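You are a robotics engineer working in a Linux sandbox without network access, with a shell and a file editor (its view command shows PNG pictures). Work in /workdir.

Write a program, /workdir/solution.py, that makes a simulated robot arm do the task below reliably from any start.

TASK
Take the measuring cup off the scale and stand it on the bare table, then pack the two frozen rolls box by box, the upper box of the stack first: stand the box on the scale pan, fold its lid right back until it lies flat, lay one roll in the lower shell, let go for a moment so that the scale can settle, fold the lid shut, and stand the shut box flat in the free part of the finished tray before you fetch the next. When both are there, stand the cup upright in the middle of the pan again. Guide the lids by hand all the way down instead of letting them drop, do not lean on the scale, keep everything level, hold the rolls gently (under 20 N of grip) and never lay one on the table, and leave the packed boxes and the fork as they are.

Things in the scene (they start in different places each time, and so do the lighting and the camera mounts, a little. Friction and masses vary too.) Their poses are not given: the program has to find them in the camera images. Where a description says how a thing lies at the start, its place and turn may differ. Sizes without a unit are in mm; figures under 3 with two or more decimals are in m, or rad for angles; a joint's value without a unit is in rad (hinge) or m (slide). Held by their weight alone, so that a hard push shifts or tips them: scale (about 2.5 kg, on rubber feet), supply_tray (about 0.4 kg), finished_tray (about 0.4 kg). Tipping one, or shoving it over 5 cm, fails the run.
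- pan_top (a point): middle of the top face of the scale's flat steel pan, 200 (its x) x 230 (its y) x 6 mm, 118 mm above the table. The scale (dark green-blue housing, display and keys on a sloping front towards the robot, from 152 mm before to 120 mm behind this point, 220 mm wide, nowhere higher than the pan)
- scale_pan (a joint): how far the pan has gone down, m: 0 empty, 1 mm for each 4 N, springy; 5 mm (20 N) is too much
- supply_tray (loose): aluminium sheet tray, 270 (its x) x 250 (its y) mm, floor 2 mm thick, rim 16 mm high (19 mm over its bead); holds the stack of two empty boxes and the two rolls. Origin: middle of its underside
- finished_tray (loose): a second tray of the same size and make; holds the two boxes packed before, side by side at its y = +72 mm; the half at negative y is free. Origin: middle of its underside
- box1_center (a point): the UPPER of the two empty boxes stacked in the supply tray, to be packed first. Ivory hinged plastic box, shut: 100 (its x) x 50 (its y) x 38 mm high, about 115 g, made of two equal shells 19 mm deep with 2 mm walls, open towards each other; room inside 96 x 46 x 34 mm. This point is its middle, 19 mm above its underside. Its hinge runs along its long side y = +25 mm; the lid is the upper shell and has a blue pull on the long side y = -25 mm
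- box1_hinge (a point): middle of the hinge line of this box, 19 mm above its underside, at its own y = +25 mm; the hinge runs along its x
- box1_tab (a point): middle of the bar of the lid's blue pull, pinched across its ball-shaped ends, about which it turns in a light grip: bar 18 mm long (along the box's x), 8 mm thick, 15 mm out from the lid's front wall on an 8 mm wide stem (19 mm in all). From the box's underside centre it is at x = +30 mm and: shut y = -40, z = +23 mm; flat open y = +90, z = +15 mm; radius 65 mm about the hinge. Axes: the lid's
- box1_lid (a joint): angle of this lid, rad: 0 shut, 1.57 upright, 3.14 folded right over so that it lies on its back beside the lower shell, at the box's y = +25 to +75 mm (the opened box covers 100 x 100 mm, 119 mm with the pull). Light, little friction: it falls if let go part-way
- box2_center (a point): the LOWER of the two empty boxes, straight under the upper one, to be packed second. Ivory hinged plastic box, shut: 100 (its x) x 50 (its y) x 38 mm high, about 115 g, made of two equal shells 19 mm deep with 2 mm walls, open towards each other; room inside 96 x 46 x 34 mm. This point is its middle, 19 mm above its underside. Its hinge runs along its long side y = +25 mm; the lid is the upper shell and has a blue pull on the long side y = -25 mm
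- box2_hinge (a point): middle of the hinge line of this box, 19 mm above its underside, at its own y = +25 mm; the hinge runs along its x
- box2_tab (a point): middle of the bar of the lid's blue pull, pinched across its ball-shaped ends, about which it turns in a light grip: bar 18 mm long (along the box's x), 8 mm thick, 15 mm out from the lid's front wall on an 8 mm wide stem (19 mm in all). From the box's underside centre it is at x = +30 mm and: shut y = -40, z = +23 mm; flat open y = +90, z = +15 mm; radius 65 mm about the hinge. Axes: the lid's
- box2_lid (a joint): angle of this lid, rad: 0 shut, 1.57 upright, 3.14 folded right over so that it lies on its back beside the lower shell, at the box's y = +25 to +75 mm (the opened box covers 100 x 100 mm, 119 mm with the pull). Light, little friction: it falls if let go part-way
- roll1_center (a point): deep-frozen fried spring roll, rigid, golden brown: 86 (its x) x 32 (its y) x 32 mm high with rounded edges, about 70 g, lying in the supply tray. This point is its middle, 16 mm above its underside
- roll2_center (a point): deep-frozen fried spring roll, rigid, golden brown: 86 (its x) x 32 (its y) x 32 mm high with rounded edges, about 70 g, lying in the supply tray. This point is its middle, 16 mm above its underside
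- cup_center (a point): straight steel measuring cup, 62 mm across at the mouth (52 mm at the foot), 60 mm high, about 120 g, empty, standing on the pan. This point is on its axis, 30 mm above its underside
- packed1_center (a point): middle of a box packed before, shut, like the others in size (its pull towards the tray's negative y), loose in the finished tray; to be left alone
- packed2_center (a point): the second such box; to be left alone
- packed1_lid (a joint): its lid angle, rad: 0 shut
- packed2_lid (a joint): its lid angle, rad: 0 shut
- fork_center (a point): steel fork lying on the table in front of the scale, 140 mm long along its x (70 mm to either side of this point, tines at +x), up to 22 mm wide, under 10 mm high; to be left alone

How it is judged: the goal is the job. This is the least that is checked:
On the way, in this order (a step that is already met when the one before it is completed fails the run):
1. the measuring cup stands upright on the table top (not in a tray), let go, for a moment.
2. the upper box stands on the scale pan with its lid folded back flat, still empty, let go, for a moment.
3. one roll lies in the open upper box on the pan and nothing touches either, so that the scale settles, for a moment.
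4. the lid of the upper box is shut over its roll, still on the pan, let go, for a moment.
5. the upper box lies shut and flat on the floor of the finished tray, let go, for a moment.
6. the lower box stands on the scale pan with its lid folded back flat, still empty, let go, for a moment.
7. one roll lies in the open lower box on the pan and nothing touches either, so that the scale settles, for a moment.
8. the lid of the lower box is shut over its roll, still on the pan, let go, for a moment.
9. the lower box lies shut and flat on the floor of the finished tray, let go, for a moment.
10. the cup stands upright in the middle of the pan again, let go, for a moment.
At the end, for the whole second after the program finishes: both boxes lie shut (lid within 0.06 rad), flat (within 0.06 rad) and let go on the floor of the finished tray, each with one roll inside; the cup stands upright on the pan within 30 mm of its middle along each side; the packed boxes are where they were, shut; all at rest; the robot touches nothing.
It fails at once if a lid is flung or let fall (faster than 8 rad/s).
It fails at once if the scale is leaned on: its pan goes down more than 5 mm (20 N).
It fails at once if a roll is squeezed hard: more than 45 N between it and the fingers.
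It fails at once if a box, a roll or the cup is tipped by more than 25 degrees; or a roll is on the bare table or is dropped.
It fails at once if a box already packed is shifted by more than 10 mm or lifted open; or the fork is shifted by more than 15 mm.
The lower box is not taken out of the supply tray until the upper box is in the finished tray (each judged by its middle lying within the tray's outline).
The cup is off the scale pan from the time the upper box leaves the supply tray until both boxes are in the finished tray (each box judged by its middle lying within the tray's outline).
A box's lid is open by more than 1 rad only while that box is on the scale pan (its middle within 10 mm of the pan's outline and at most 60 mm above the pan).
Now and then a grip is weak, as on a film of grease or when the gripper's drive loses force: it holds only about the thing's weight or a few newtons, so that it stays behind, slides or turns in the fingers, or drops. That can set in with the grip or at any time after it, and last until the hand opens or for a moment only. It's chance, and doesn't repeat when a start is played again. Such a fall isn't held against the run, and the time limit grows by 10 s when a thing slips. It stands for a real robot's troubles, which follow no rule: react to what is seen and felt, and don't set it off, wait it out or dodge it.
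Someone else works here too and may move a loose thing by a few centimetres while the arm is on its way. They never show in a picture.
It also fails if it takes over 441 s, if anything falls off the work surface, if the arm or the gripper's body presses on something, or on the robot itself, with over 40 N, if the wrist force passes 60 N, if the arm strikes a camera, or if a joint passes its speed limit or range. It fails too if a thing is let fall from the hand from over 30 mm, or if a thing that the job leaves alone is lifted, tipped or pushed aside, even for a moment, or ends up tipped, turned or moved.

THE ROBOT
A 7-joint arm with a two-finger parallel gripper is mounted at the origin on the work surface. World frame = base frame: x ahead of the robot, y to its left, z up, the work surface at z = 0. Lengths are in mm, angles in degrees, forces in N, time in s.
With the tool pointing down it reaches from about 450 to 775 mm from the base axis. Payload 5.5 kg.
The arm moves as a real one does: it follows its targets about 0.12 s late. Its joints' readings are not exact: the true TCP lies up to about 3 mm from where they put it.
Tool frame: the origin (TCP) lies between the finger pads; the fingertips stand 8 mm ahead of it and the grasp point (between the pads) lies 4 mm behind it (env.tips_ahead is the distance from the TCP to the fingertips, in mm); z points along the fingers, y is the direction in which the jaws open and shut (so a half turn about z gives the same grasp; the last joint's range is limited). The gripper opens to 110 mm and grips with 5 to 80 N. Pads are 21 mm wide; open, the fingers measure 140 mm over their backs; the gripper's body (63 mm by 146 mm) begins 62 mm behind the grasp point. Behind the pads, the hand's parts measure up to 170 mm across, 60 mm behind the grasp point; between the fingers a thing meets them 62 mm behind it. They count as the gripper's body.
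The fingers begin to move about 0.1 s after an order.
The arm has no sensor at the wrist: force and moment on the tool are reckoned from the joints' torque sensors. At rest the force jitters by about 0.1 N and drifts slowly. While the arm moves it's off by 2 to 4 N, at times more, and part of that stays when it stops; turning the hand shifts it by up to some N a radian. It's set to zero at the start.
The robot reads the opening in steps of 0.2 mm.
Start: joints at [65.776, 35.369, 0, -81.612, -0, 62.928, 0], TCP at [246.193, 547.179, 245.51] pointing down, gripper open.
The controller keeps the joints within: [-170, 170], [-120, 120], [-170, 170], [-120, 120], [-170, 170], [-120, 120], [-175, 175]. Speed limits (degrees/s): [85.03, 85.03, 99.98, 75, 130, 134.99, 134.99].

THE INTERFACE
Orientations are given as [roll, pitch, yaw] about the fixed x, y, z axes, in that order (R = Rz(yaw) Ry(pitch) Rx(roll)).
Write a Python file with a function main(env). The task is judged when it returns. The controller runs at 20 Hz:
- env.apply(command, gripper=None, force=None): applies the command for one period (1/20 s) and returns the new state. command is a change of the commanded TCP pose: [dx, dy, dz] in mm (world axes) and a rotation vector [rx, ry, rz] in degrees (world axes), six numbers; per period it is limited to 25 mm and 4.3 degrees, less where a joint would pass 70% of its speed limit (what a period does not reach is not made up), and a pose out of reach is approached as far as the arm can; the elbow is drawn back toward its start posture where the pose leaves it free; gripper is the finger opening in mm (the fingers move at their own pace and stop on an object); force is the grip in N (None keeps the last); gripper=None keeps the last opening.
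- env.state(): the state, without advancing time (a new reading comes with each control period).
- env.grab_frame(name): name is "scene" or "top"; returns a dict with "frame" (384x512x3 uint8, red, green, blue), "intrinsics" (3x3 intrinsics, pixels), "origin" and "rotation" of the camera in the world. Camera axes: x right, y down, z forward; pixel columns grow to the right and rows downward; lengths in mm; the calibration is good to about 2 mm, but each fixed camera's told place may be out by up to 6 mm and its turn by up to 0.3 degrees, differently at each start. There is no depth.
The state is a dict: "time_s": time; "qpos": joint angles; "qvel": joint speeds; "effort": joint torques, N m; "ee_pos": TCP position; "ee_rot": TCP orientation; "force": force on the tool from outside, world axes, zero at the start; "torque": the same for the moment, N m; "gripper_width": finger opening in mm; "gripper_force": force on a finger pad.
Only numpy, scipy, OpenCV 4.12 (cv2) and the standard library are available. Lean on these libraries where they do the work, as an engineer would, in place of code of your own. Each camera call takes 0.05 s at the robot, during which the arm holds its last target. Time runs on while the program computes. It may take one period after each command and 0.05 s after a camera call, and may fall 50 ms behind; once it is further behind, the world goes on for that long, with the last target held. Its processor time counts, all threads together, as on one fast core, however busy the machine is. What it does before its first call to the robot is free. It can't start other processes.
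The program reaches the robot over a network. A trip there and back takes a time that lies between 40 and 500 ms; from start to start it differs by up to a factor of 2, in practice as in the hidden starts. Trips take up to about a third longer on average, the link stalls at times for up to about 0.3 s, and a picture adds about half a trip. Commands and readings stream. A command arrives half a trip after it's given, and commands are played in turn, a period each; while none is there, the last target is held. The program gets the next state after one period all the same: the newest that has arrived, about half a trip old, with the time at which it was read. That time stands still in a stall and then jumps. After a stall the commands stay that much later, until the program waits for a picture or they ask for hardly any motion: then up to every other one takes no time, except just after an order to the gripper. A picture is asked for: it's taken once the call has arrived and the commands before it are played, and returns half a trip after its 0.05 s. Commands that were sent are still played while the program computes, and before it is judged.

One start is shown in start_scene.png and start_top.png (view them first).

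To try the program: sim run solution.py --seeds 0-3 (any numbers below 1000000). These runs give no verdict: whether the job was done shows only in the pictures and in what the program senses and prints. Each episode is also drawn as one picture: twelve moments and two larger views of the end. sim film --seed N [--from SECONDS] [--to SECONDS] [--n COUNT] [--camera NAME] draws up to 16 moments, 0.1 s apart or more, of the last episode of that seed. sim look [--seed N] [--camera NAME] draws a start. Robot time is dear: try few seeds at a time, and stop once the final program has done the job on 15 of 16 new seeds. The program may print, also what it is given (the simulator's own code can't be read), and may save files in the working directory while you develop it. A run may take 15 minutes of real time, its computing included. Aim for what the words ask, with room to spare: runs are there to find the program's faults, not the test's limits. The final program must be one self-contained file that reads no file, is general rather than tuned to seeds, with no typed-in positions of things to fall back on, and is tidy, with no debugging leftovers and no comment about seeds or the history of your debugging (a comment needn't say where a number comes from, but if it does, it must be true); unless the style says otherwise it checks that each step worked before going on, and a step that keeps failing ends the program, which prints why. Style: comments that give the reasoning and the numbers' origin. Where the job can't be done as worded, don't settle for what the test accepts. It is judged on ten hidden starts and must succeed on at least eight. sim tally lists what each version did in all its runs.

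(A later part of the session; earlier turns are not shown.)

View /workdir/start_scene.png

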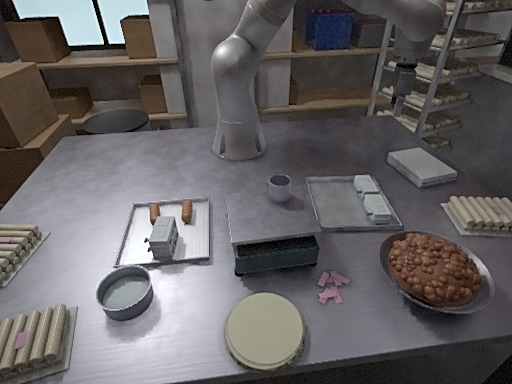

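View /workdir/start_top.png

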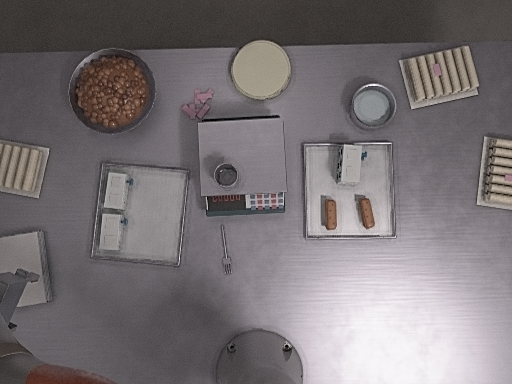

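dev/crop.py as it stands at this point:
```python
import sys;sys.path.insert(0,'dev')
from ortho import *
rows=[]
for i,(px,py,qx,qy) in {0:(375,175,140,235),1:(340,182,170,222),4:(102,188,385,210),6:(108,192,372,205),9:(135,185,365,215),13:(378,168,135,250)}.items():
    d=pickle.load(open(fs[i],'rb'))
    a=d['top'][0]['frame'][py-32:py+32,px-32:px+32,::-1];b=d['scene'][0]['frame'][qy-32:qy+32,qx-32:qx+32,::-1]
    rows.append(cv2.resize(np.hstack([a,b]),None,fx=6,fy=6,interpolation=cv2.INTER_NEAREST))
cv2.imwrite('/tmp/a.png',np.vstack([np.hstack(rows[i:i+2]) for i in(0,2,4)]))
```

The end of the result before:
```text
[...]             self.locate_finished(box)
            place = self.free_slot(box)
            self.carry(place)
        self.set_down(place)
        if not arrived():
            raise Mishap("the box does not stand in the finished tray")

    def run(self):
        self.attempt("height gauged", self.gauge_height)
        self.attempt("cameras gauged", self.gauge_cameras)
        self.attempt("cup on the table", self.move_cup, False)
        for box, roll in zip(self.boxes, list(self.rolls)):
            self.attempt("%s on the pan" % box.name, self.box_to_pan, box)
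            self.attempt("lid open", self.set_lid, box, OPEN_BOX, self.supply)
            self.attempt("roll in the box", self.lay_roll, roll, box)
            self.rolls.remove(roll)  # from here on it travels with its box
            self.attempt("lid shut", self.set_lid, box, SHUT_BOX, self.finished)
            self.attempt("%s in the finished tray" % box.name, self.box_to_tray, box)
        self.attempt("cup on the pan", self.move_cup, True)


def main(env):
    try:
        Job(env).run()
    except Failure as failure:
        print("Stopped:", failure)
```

```bash
cd /workdir; python3 - <<'E'
import pickle,glob,numpy as np
res=[]
for f in glob.glob('data/r*[0-9].pkl'):
    S,F=pickle.load(open(f,'rb'))
    z=np.array([s[1][2] for s in S]);dz=np.diff(z,prepend=0);fz=np.array([s[0]['force'][2] for s in S]);g=np.array([s[0]['gripper_force'] for s in S]);pz=np.array([s[0]['ee_pos'][2] for s in S])
    xy=np.abs(np.diff(np.array([s[1][:2] for s in S]),axis=0,prepend=0)).max(1)
    slow=(dz<=1e-9)&(dz>-.4)&(g>3)&(xy<1e-6)
    i=0
    while i<len(S):
        if slow[i] and dz[i]<-.2:
            j=i
            while j<len(S) and slow[j]: j+=1
            if z[i]-z[j-1]>8:
                h=[fz[i-1]];m=0
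                for k in range(i,j):
                    if pz[k]<pz[j-1]+2.6:break
                    h.append(fz[k]);m=max(m,min(h[-2:])-np.median(h[-30:-2] or h[:1]))
                res.append(m)
            i=j
        i+=1
print(len(res),np.sort(res)[-12:].round(1),np.median(res))
E
```

```text
106 [1.5 1.5 1.5 1.6 1.6 1.6 1.6 1.7 1.7 2.  2.  2. ] 0.8786335622520296
```

```bash
cd /workdir; sed -i 's/pushes(3.3)/pushes(3.8)/' solution.py; sim run solution.py --seeds 200-203 > /tmp/f1.txt; grep -v 'gauged$\|lid open$\|lid shut$\|in the box$\|box on the pan$\|table$' /tmp/f1.txt; sim tally solution.py | tail -2
```

```text
seed 200: ran (305.18 s, 5.45 s of it while the program computed)
  peaks (forces smoothed over 0.04 s; joint_speed as a share of its limit): {'wrist_N': 9.51, 'joint_speed': 0.6}
  printed:
    148.9 s  upper box in the finished tray
    168.0 s  (lower box on the pan) the lower box is not held fast
    276.9 s  lower box in the finished tray
    302.5 s  cup on the pan
seed 201: ran (287.87 s, 5.96 s of it while the program computed)
  peaks (forces smoothed over 0.04 s; joint_speed as a share of its limit): {'wrist_N': 9.02, 'joint_speed': 0.6}
  printed:
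     91.0 s  (roll in the box) it slipped out of the fingers at (420.2, 380.2, 39.1; -2.8 deg)
    157.7 s  upper box in the finished tray
    261.1 s  lower box in the finished tray
    285.5 s  cup on the pan
seed 202: ran (309.43 s, 5.84 s of it while the program computed)
  peaks (forces smoothed over 0.04 s; joint_speed as a share of its limit): {'wrist_N': 10.69, 'joint_speed': 0.58}
  printed:
     95.5 s  (roll in the box) the grip on the roll has gone weak
    166.8 s  upper box in the finished tray
    280.5 s  lower box in the finished tray
    306.7 s  cup on the pan
seed 203: ran (262.83 s, 5.37 s of it while the program computed)
  peaks (forces smoothed over 0.04 s; joint_speed as a share of its limit): {'wrist_N': 9.45, 'joint_speed': 0.6}
  printed:
    137.6 s  upper box in the finished tray
    237.1 s  lower box in the finished tray
    260.6 s  cup on the pan
seed 200 drawn, picture: /workdir/pics/film_77_200.png
seed 201 drawn, picture: /workdir/pics/film_77_201.png
seed 202 drawn, picture: /workdir/pics/film_77_202.png
seed 203 drawn, picture: /workdir/pics/film_77_203.png
4 run
version 11, dev/cap.py: 40 runs, on seeds 100-139; peak wrist force 0 N, highest fall 0 mm, largest shift of a thing to be left alone 0 mm
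version 12, solution.py as it stands: 4 runs, on seeds 200-203; peak wrist force 11 N, highest fall 3 mm, largest shift of a thing to be left alone 0 mm
```

```bash
cd /workdir; cat > dev/ends.py <<'E'
import sys,glob,cv2,numpy as np
ims=[]
for s in sys.argv[1:]:
    a=cv2.imread(sorted(glob.glob('pics/film_*_%s.png'%s))[-1]);t=cv2.resize(a[675+150:675+345,600+70:600+530],None,fx=1.9,fy=1.9,interpolation=2)
    cv2.putText(t,s,(5,20),0,.7,(0,255,255),2);ims.append(t)
cv2.imwrite('/tmp/a.png',np.vstack([np.hstack(ims[i:i+2]) for i in range(0,len(ims),2)]))
E
python3 dev/ends.py 200 201 202 203; cp /tmp/a.png /tmp/e1.png; sim run solution.py --seeds 204-207 > /tmp/f2.txt; grep -v 'gauged$\|lid open$\|lid shut$\|in the box$\|box on the pan$\|table$\|drawn' /tmp/f2.txt; sim tally solution.py | tail -1; python3 dev/ends.py 200 201 202 203 204 205 206 207
```

View /tmp/a.png

```text
seed 204: ran (290.1 s, 5.43 s of it while the program computed)
  peaks (forces smoothed over 0.04 s; joint_speed as a share of its limit): {'wrist_N': 10.15, 'joint_speed': 0.59}
  printed:
    139.4 s  upper box in the finished tray
    243.2 s  lower box in the finished tray
    263.9 s  (cup on the pan) the cup is not held fast
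    287.7 s  cup on the pan
seed 205: ran (261.02 s, 5.42 s of it while the program computed)
  peaks (forces smoothed over 0.04 s; joint_speed as a share of its limit): {'wrist_N': 10.08, 'joint_speed': 0.6}
  printed:
    136.4 s  upper box in the finished tray
    234.8 s  lower box in the finished tray
    258.6 s  cup on the pan
seed 206: ran (263.02 s, 5.51 s of it while the program computed)
  peaks (forces smoothed over 0.04 s; joint_speed as a share of its limit): {'wrist_N': 10.18, 'joint_speed': 0.6}
  printed:
     52.8 s  (upper box on the pan) the upper box is not held fast
    145.5 s  upper box in the finished tray
    239.5 s  lower box in the finished tray
    261.0 s  cup on the pan
seed 207: ran (284.61 s, 5.56 s of it while the program computed)
  peaks (forces smoothed over 0.04 s; joint_speed as a share of its limit): {'wrist_N': 9.39, 'joint_speed': 0.6}
  printed:
    149.1 s  upper box in the finished tray
    256.8 s  lower box in the finished tray
    281.9 s  cup on the pan
4 run
version 12, solution.py as it stands: 8 runs, on seeds 200-207; peak wrist force 11 N, highest fall 3 mm, largest shift of a thing to be left alone 0 mm
```

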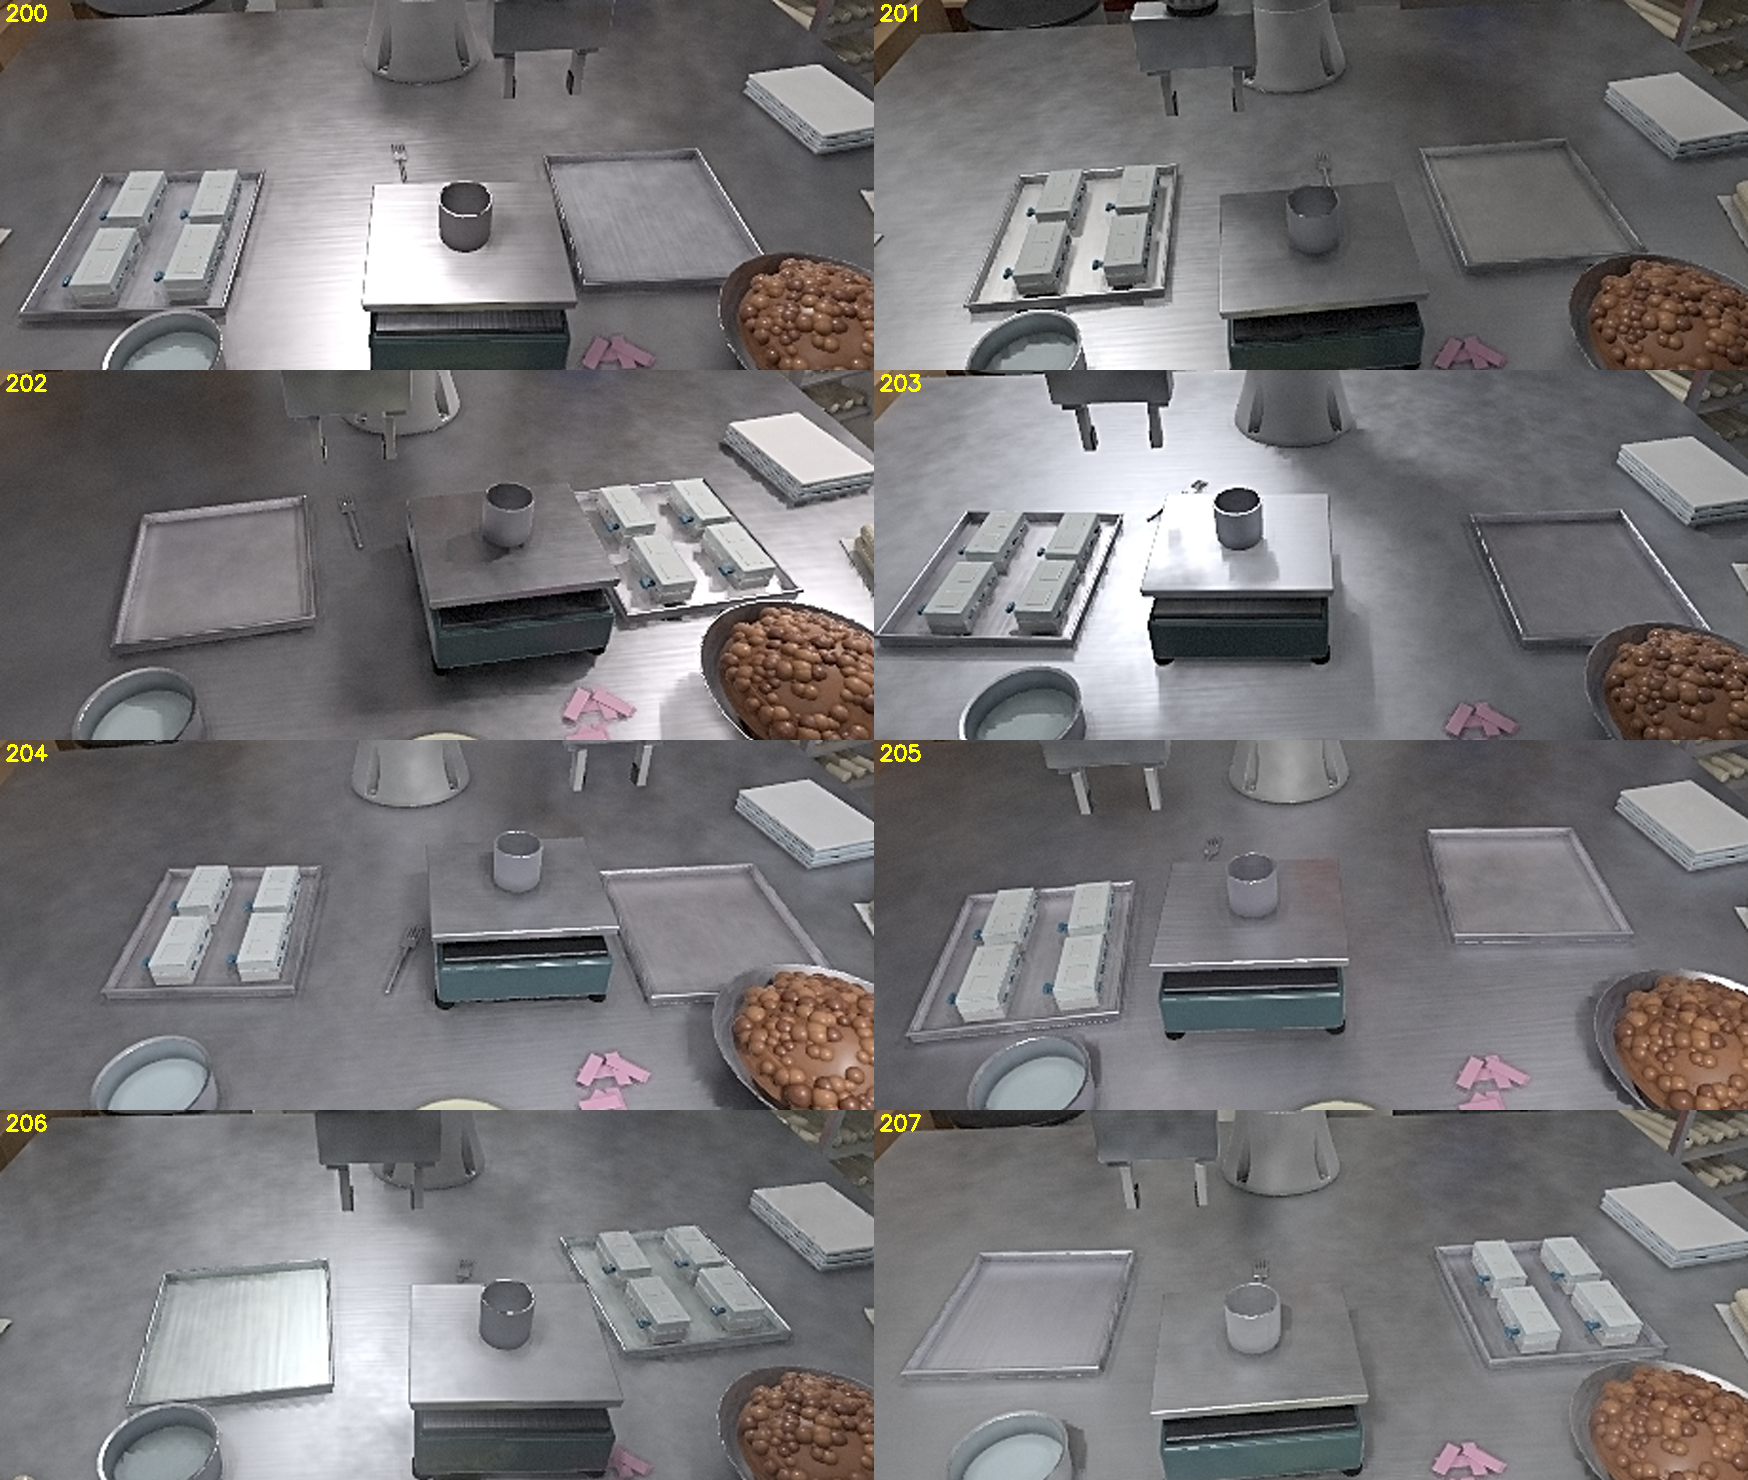

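```bash
cd /workdir; grep -A12 'seed 203: ran' /tmp/f1.txt | grep 'lid\|roll'; T=$(grep -A12 'seed 203: ran' /tmp/f1.txt | grep 'lid shut' | head -1 | awk '{print $1}'); sim film --seed 203 --from $(python3 -c "print($T-7.5)") --to $(python3 -c "print($T-1.5)") --n 8 --camera scene; sim run solution.py --seeds 208-211 > /tmp/f3.txt; sim run solution.py --seeds 212-215 >> /tmp/f3.txt; grep -v 'gauged$\|lid open$\|lid shut$\|in the box$\|box on the pan$\|table$\|drawn' /tmp/f3.txt; sim tally solution.py | tail -1; python3 dev/ends.py 208 209 210 211 212 213 214 215; ls -t pics/part*
```

View /tmp/a.png

```text
     76.5 s  lid open
    100.0 s  roll in the box
    115.5 s  lid shut
    175.8 s  lid open
picture: /workdir/pics/part_2_203.png
seed 208: ran (275.56 s, 5.47 s of it while the program computed)
  peaks (forces smoothed over 0.04 s; joint_speed as a share of its limit): {'wrist_N': 9.44, 'joint_speed': 0.57}
  printed:
     33.4 s  (cup on the table) the cup is not held fast
    150.7 s  upper box in the finished tray
    250.2 s  lower box in the finished tray
    273.3 s  cup on the pan
seed 209: ran (260.67 s, 5.59 s of it while the program computed)
  peaks (forces smoothed over 0.04 s; joint_speed as a share of its limit): {'wrist_N': 10.34, 'joint_speed': 0.57}
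  printed:
    137.0 s  upper box in the finished tray
    235.7 s  lower box in the finished tray
    258.5 s  cup on the pan
seed 210: ran (257.15 s, 5.39 s of it while the program computed)
  peaks (forces smoothed over 0.04 s; joint_speed as a share of its limit): {'wrist_N': 8.21, 'joint_speed': 0.6}
  printed:
    134.6 s  upper box in the finished tray
    231.5 s  lower box in the finished tray
    255.1 s  cup on the pan
seed 211: ran (255.62 s, 5.28 s of it while the program computed)
  peaks (forces smoothed over 0.04 s; joint_speed as a share of its limit): {'wrist_N': 8.56, 'joint_speed': 0.6}
  printed:
    133.4 s  upper box in the finished tray
    231.8 s  lower box in the finished tray
    253.5 s  cup on the pan
4 run
seed 212: ran (282.43 s, 5.23 s of it while the program computed)
  peaks (forces smoothed over 0.04 s; joint_speed as a share of its limit): {'wrist_N': 10.07, 'joint_speed': 0.57}
  printed:
    149.3 s  upper box in the finished tray
    254.5 s  lower box in the finished tray
    279.8 s  cup on the pan
seed 213: ran (289.2 s, 5.45 s of it while the program computed)
  peaks (forces smoothed over 0.04 s; joint_speed as a share of its limit): {'wrist_N': 9.89, 'joint_speed': 0.6}
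  printed:
     34.0 s  (cup on the table) the cup is not held fast
    158.4 s  upper box in the finished tray
    262.8 s  lower box in the finished tray
    286.7 s  cup on the pan
seed 214: ran (254.07 s, 5.46 s of it while the program computed)
  peaks (forces smoothed over 0.04 s; joint_speed as a share of its limit): {'wrist_N': 8.59, 'joint_speed': 0.6}
  printed:
    132.8 s  upper box in the finished tray
    229.5 s  lower box in the finished tray
    252.1 s  cup on the pan
seed 215: ran (259.87 s, 5.43 s of it while the program computed)
  peaks (forces smoothed over 0.04 s; joint_speed as a share of its limit): {'wrist_N': 10.42, 'joint_speed': 0.6}
  printed:
    136.2 s  upper box in the finished tray
    234.1 s  lower box in the finished tray
    257.6 s  cup on the pan
4 run
version 12, solution.py as it stands: 16 runs, on seeds 200-215; peak wrist force 11 N, highest fall 3 mm, largest shift of a thing to be left alone 0 mm
pics/part_2_203.png
pics/part_1_9.png
pics/part_0_3.png
```

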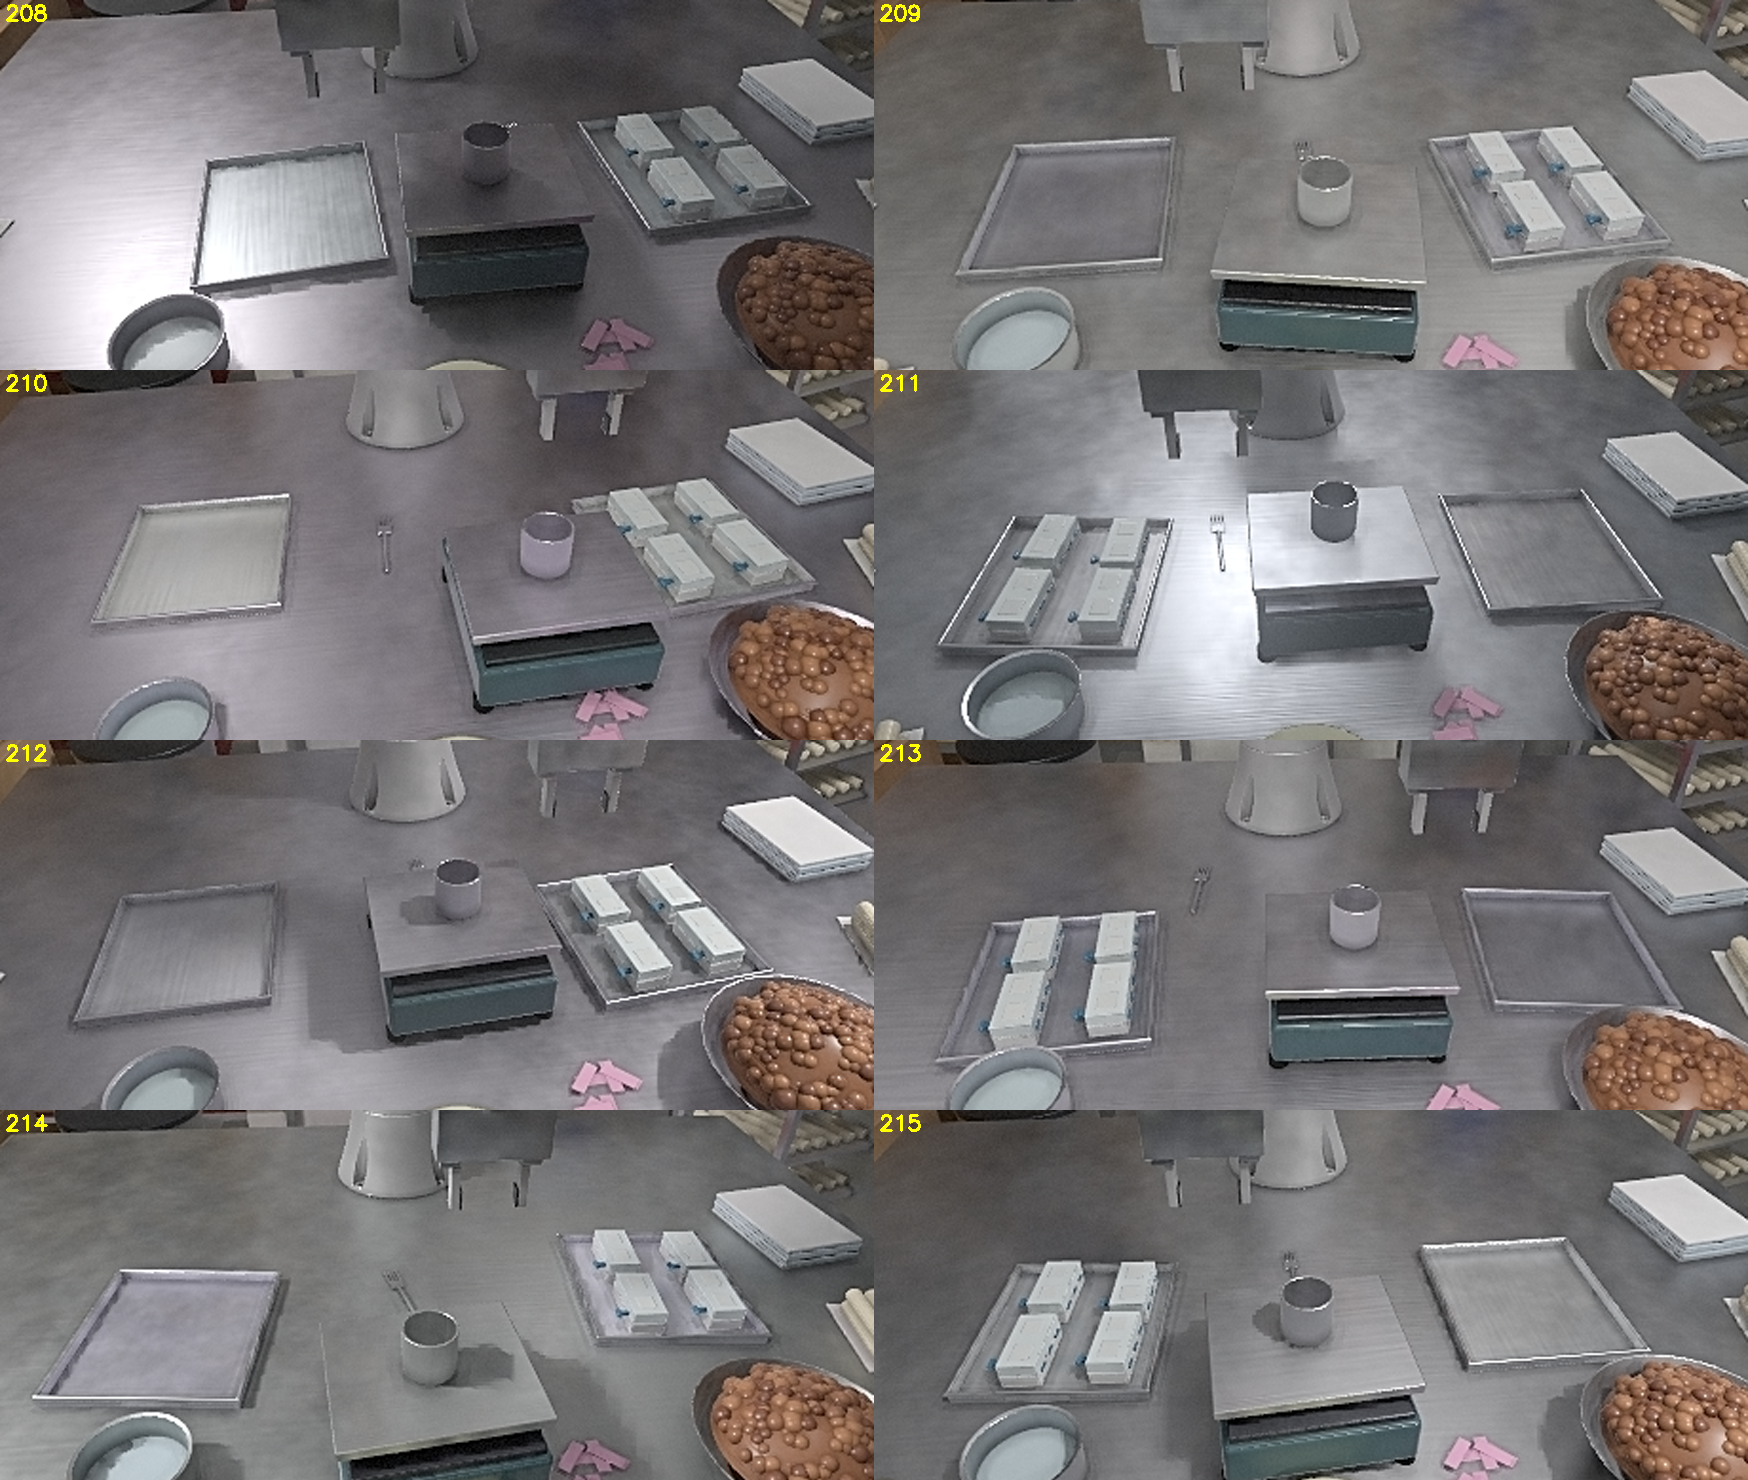

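```bash
cd /workdir; python3 -c "
import cv2,numpy as np
a=cv2.imread('pics/part_2_203.png');print(a.shape)
H,W=a.shape[:2]
for c in (4,3,2):
    w=W//c;h=w*3//4
    if H%h==0 and c*(H//h)>=8: break
T=[cv2.resize(a[r*h:(r+1)*h,k*w:(k+1)*w][int(h*.42):int(h*.72),int(w*.38):int(w*.62)],(420,394),interpolation=2) for r in range(H//h) for k in range(c)][:8]
cv2.imwrite('/tmp/a.png',np.vstack([np.hstack(T[:4]),np.hstack(T[4:])]))"; grep -n 'seed\|debug\|open(\|pickle' solution.py; sim tally | cut -c1-170
```

View /tmp/a.png

```text
(900, 1200, 3)
version 1, dev/cap.py: 2 runs, on seeds 0-1; peak wrist force 0 N, highest fall 0 mm, largest shift of a thing to be left alone 0 mm
version 2, dev/cap.py: 14 runs, on seeds 2-15; peak wrist force 0 N, highest fall 0 mm, largest shift of a thing to be left alone 0 mm
version 3, dev/e1.py: 1 runs, on seeds 3; peak wrist force 11 N, highest fall 0 mm, largest shift of a thing to be left alone 0 mm
version 4, dev/logged.py: 1 runs, on seeds 0; peak wrist force 21 N, highest fall 0 mm, largest shift of a thing to be left alone 0 mm
version 5, dev/logged.py: 1 runs, on seeds 0; peak wrist force 11 N, highest fall 3 mm, largest shift of a thing to be left alone 0 mm
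version 6, dev/logged.py: 4 runs, on seeds 1-4; peak wrist force 14 N, highest fall 2 mm, largest shift of a thing to be left alone 0 mm
version 7, dev/logged.py: 4 runs, on seeds 1-2,5-6; peak wrist force 18 N, highest fall 2 mm, largest shift of a thing to be left alone 0 mm
version 8, dev/m.py: 1 runs, on seeds 7; peak wrist force 11 N, highest fall 2 mm, largest shift of a thing to be left alone 0 mm
version 9, dev/d.py: 2 runs, on seeds 8-9; peak wrist force 62 N, highest fall 82 mm, largest shift of a thing to be left alone 13 mm
version 10, dev/d.py: 3 runs, on seeds 8-10; peak wrist force 10 N, highest fall 111 mm, largest shift of a thing to be left alone 0 mm
version 11, dev/cap.py: 40 runs, on seeds 100-139; peak wrist force 0 N, highest fall 0 mm, largest shift of a thing to be left alone 0 mm
version 12, solution.py as it stands: 16 runs, on seeds 200-215; peak wrist force 11 N, highest fall 3 mm, largest shift of a thing to be left alone 0 mm
```

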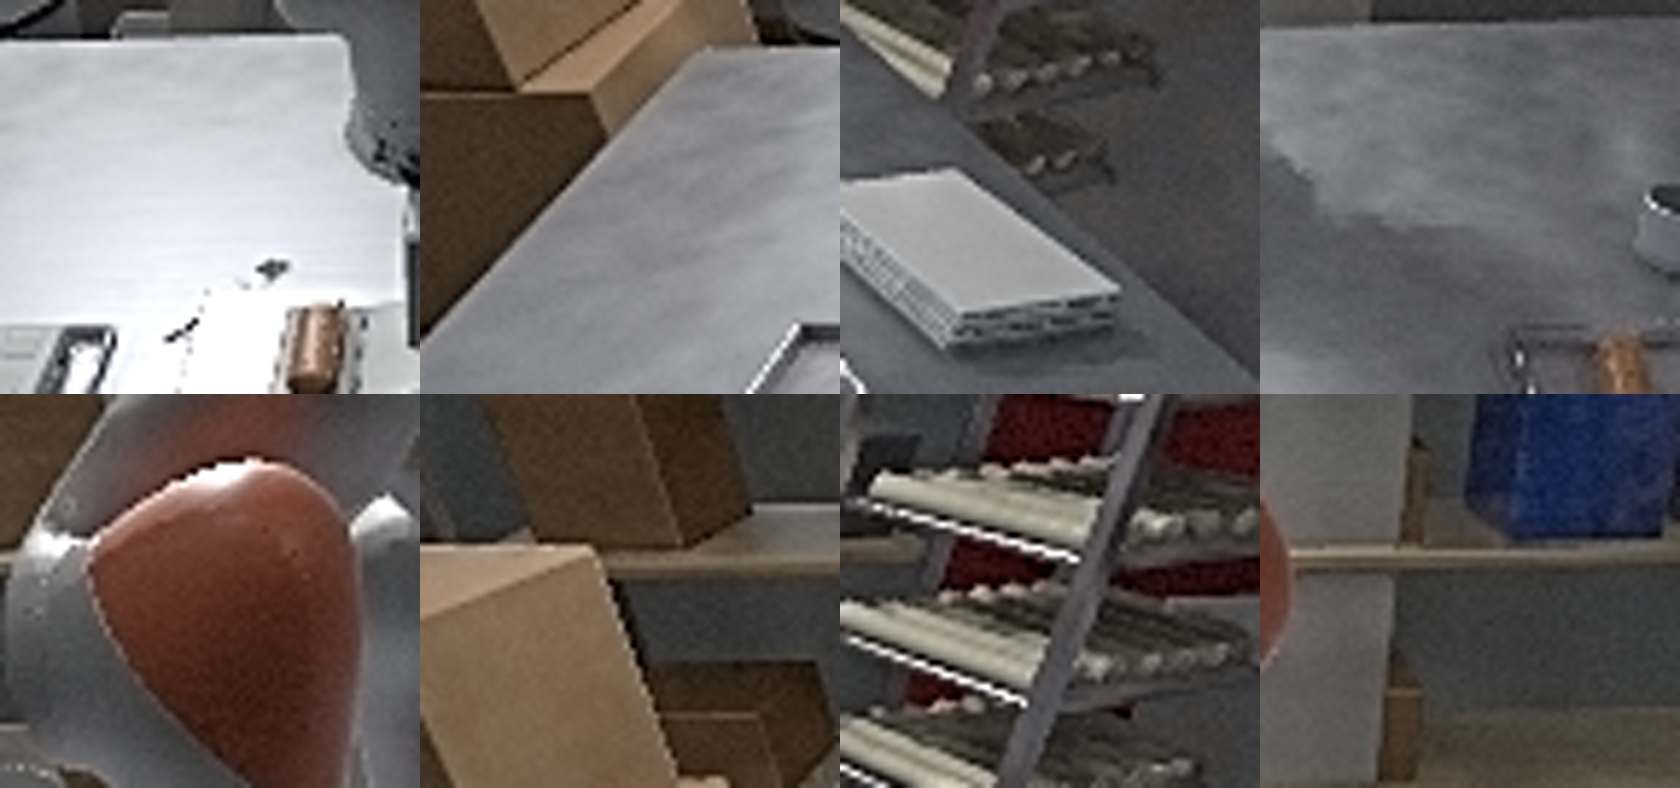

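```bash
cd /workdir; python3 -c "
import cv2,numpy as np
a=cv2.imread('pics/part_2_203.png')
T=[cv2.resize(a[r*300:(r+1)*300,k*400:(k+1)*400][110:200,150:246],(420,394),interpolation=2) for r in range(3) for k in range(3)][:8]
cv2.imwrite('/tmp/a.png',np.vstack([np.hstack(T[:4]),np.hstack(T[4:])]))"
```

View /tmp/a.png

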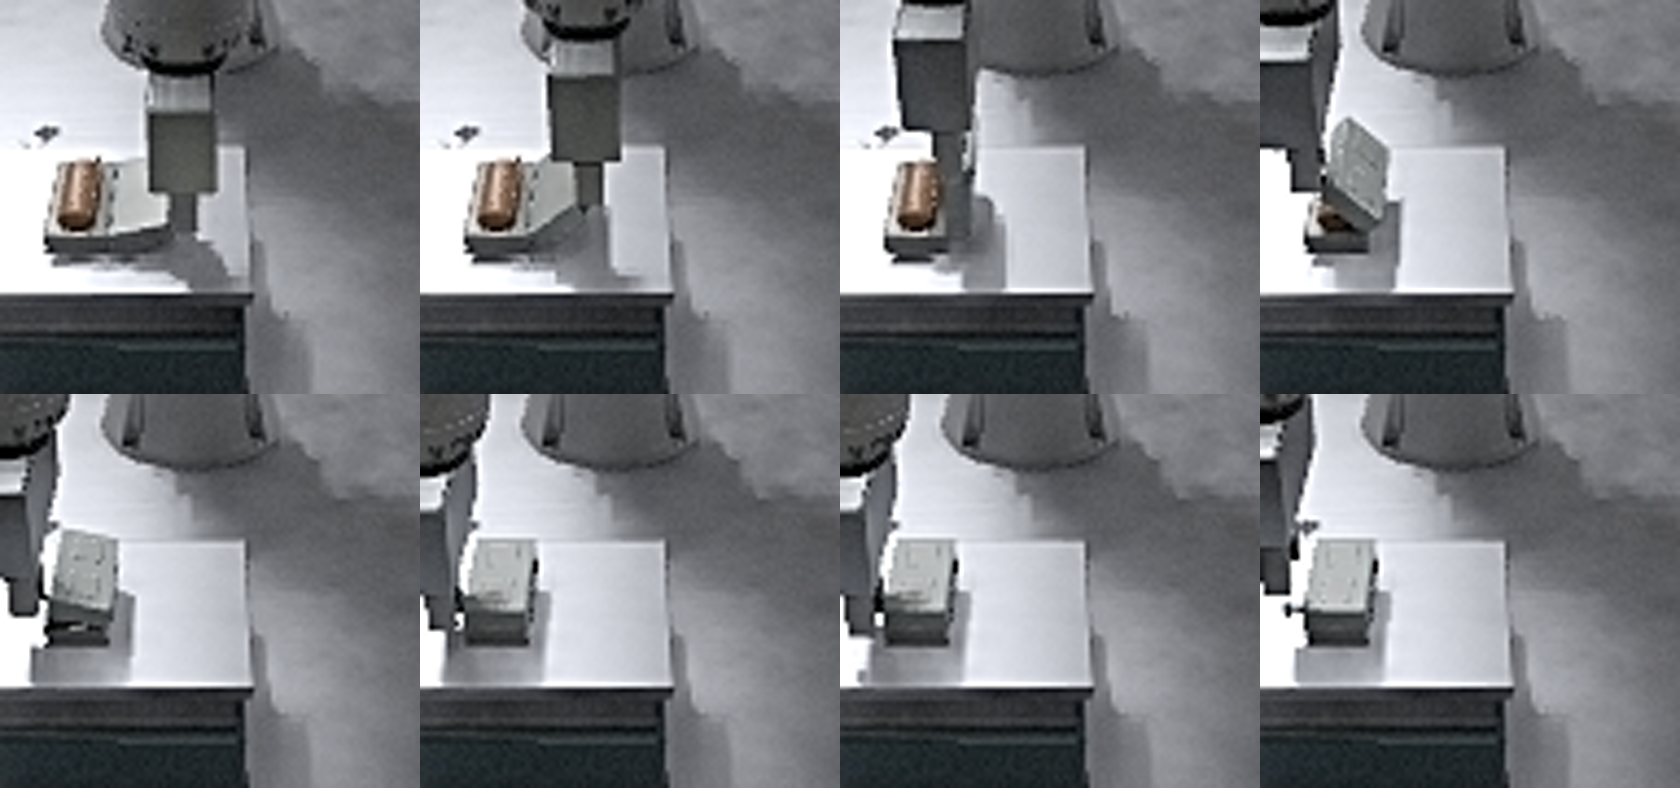

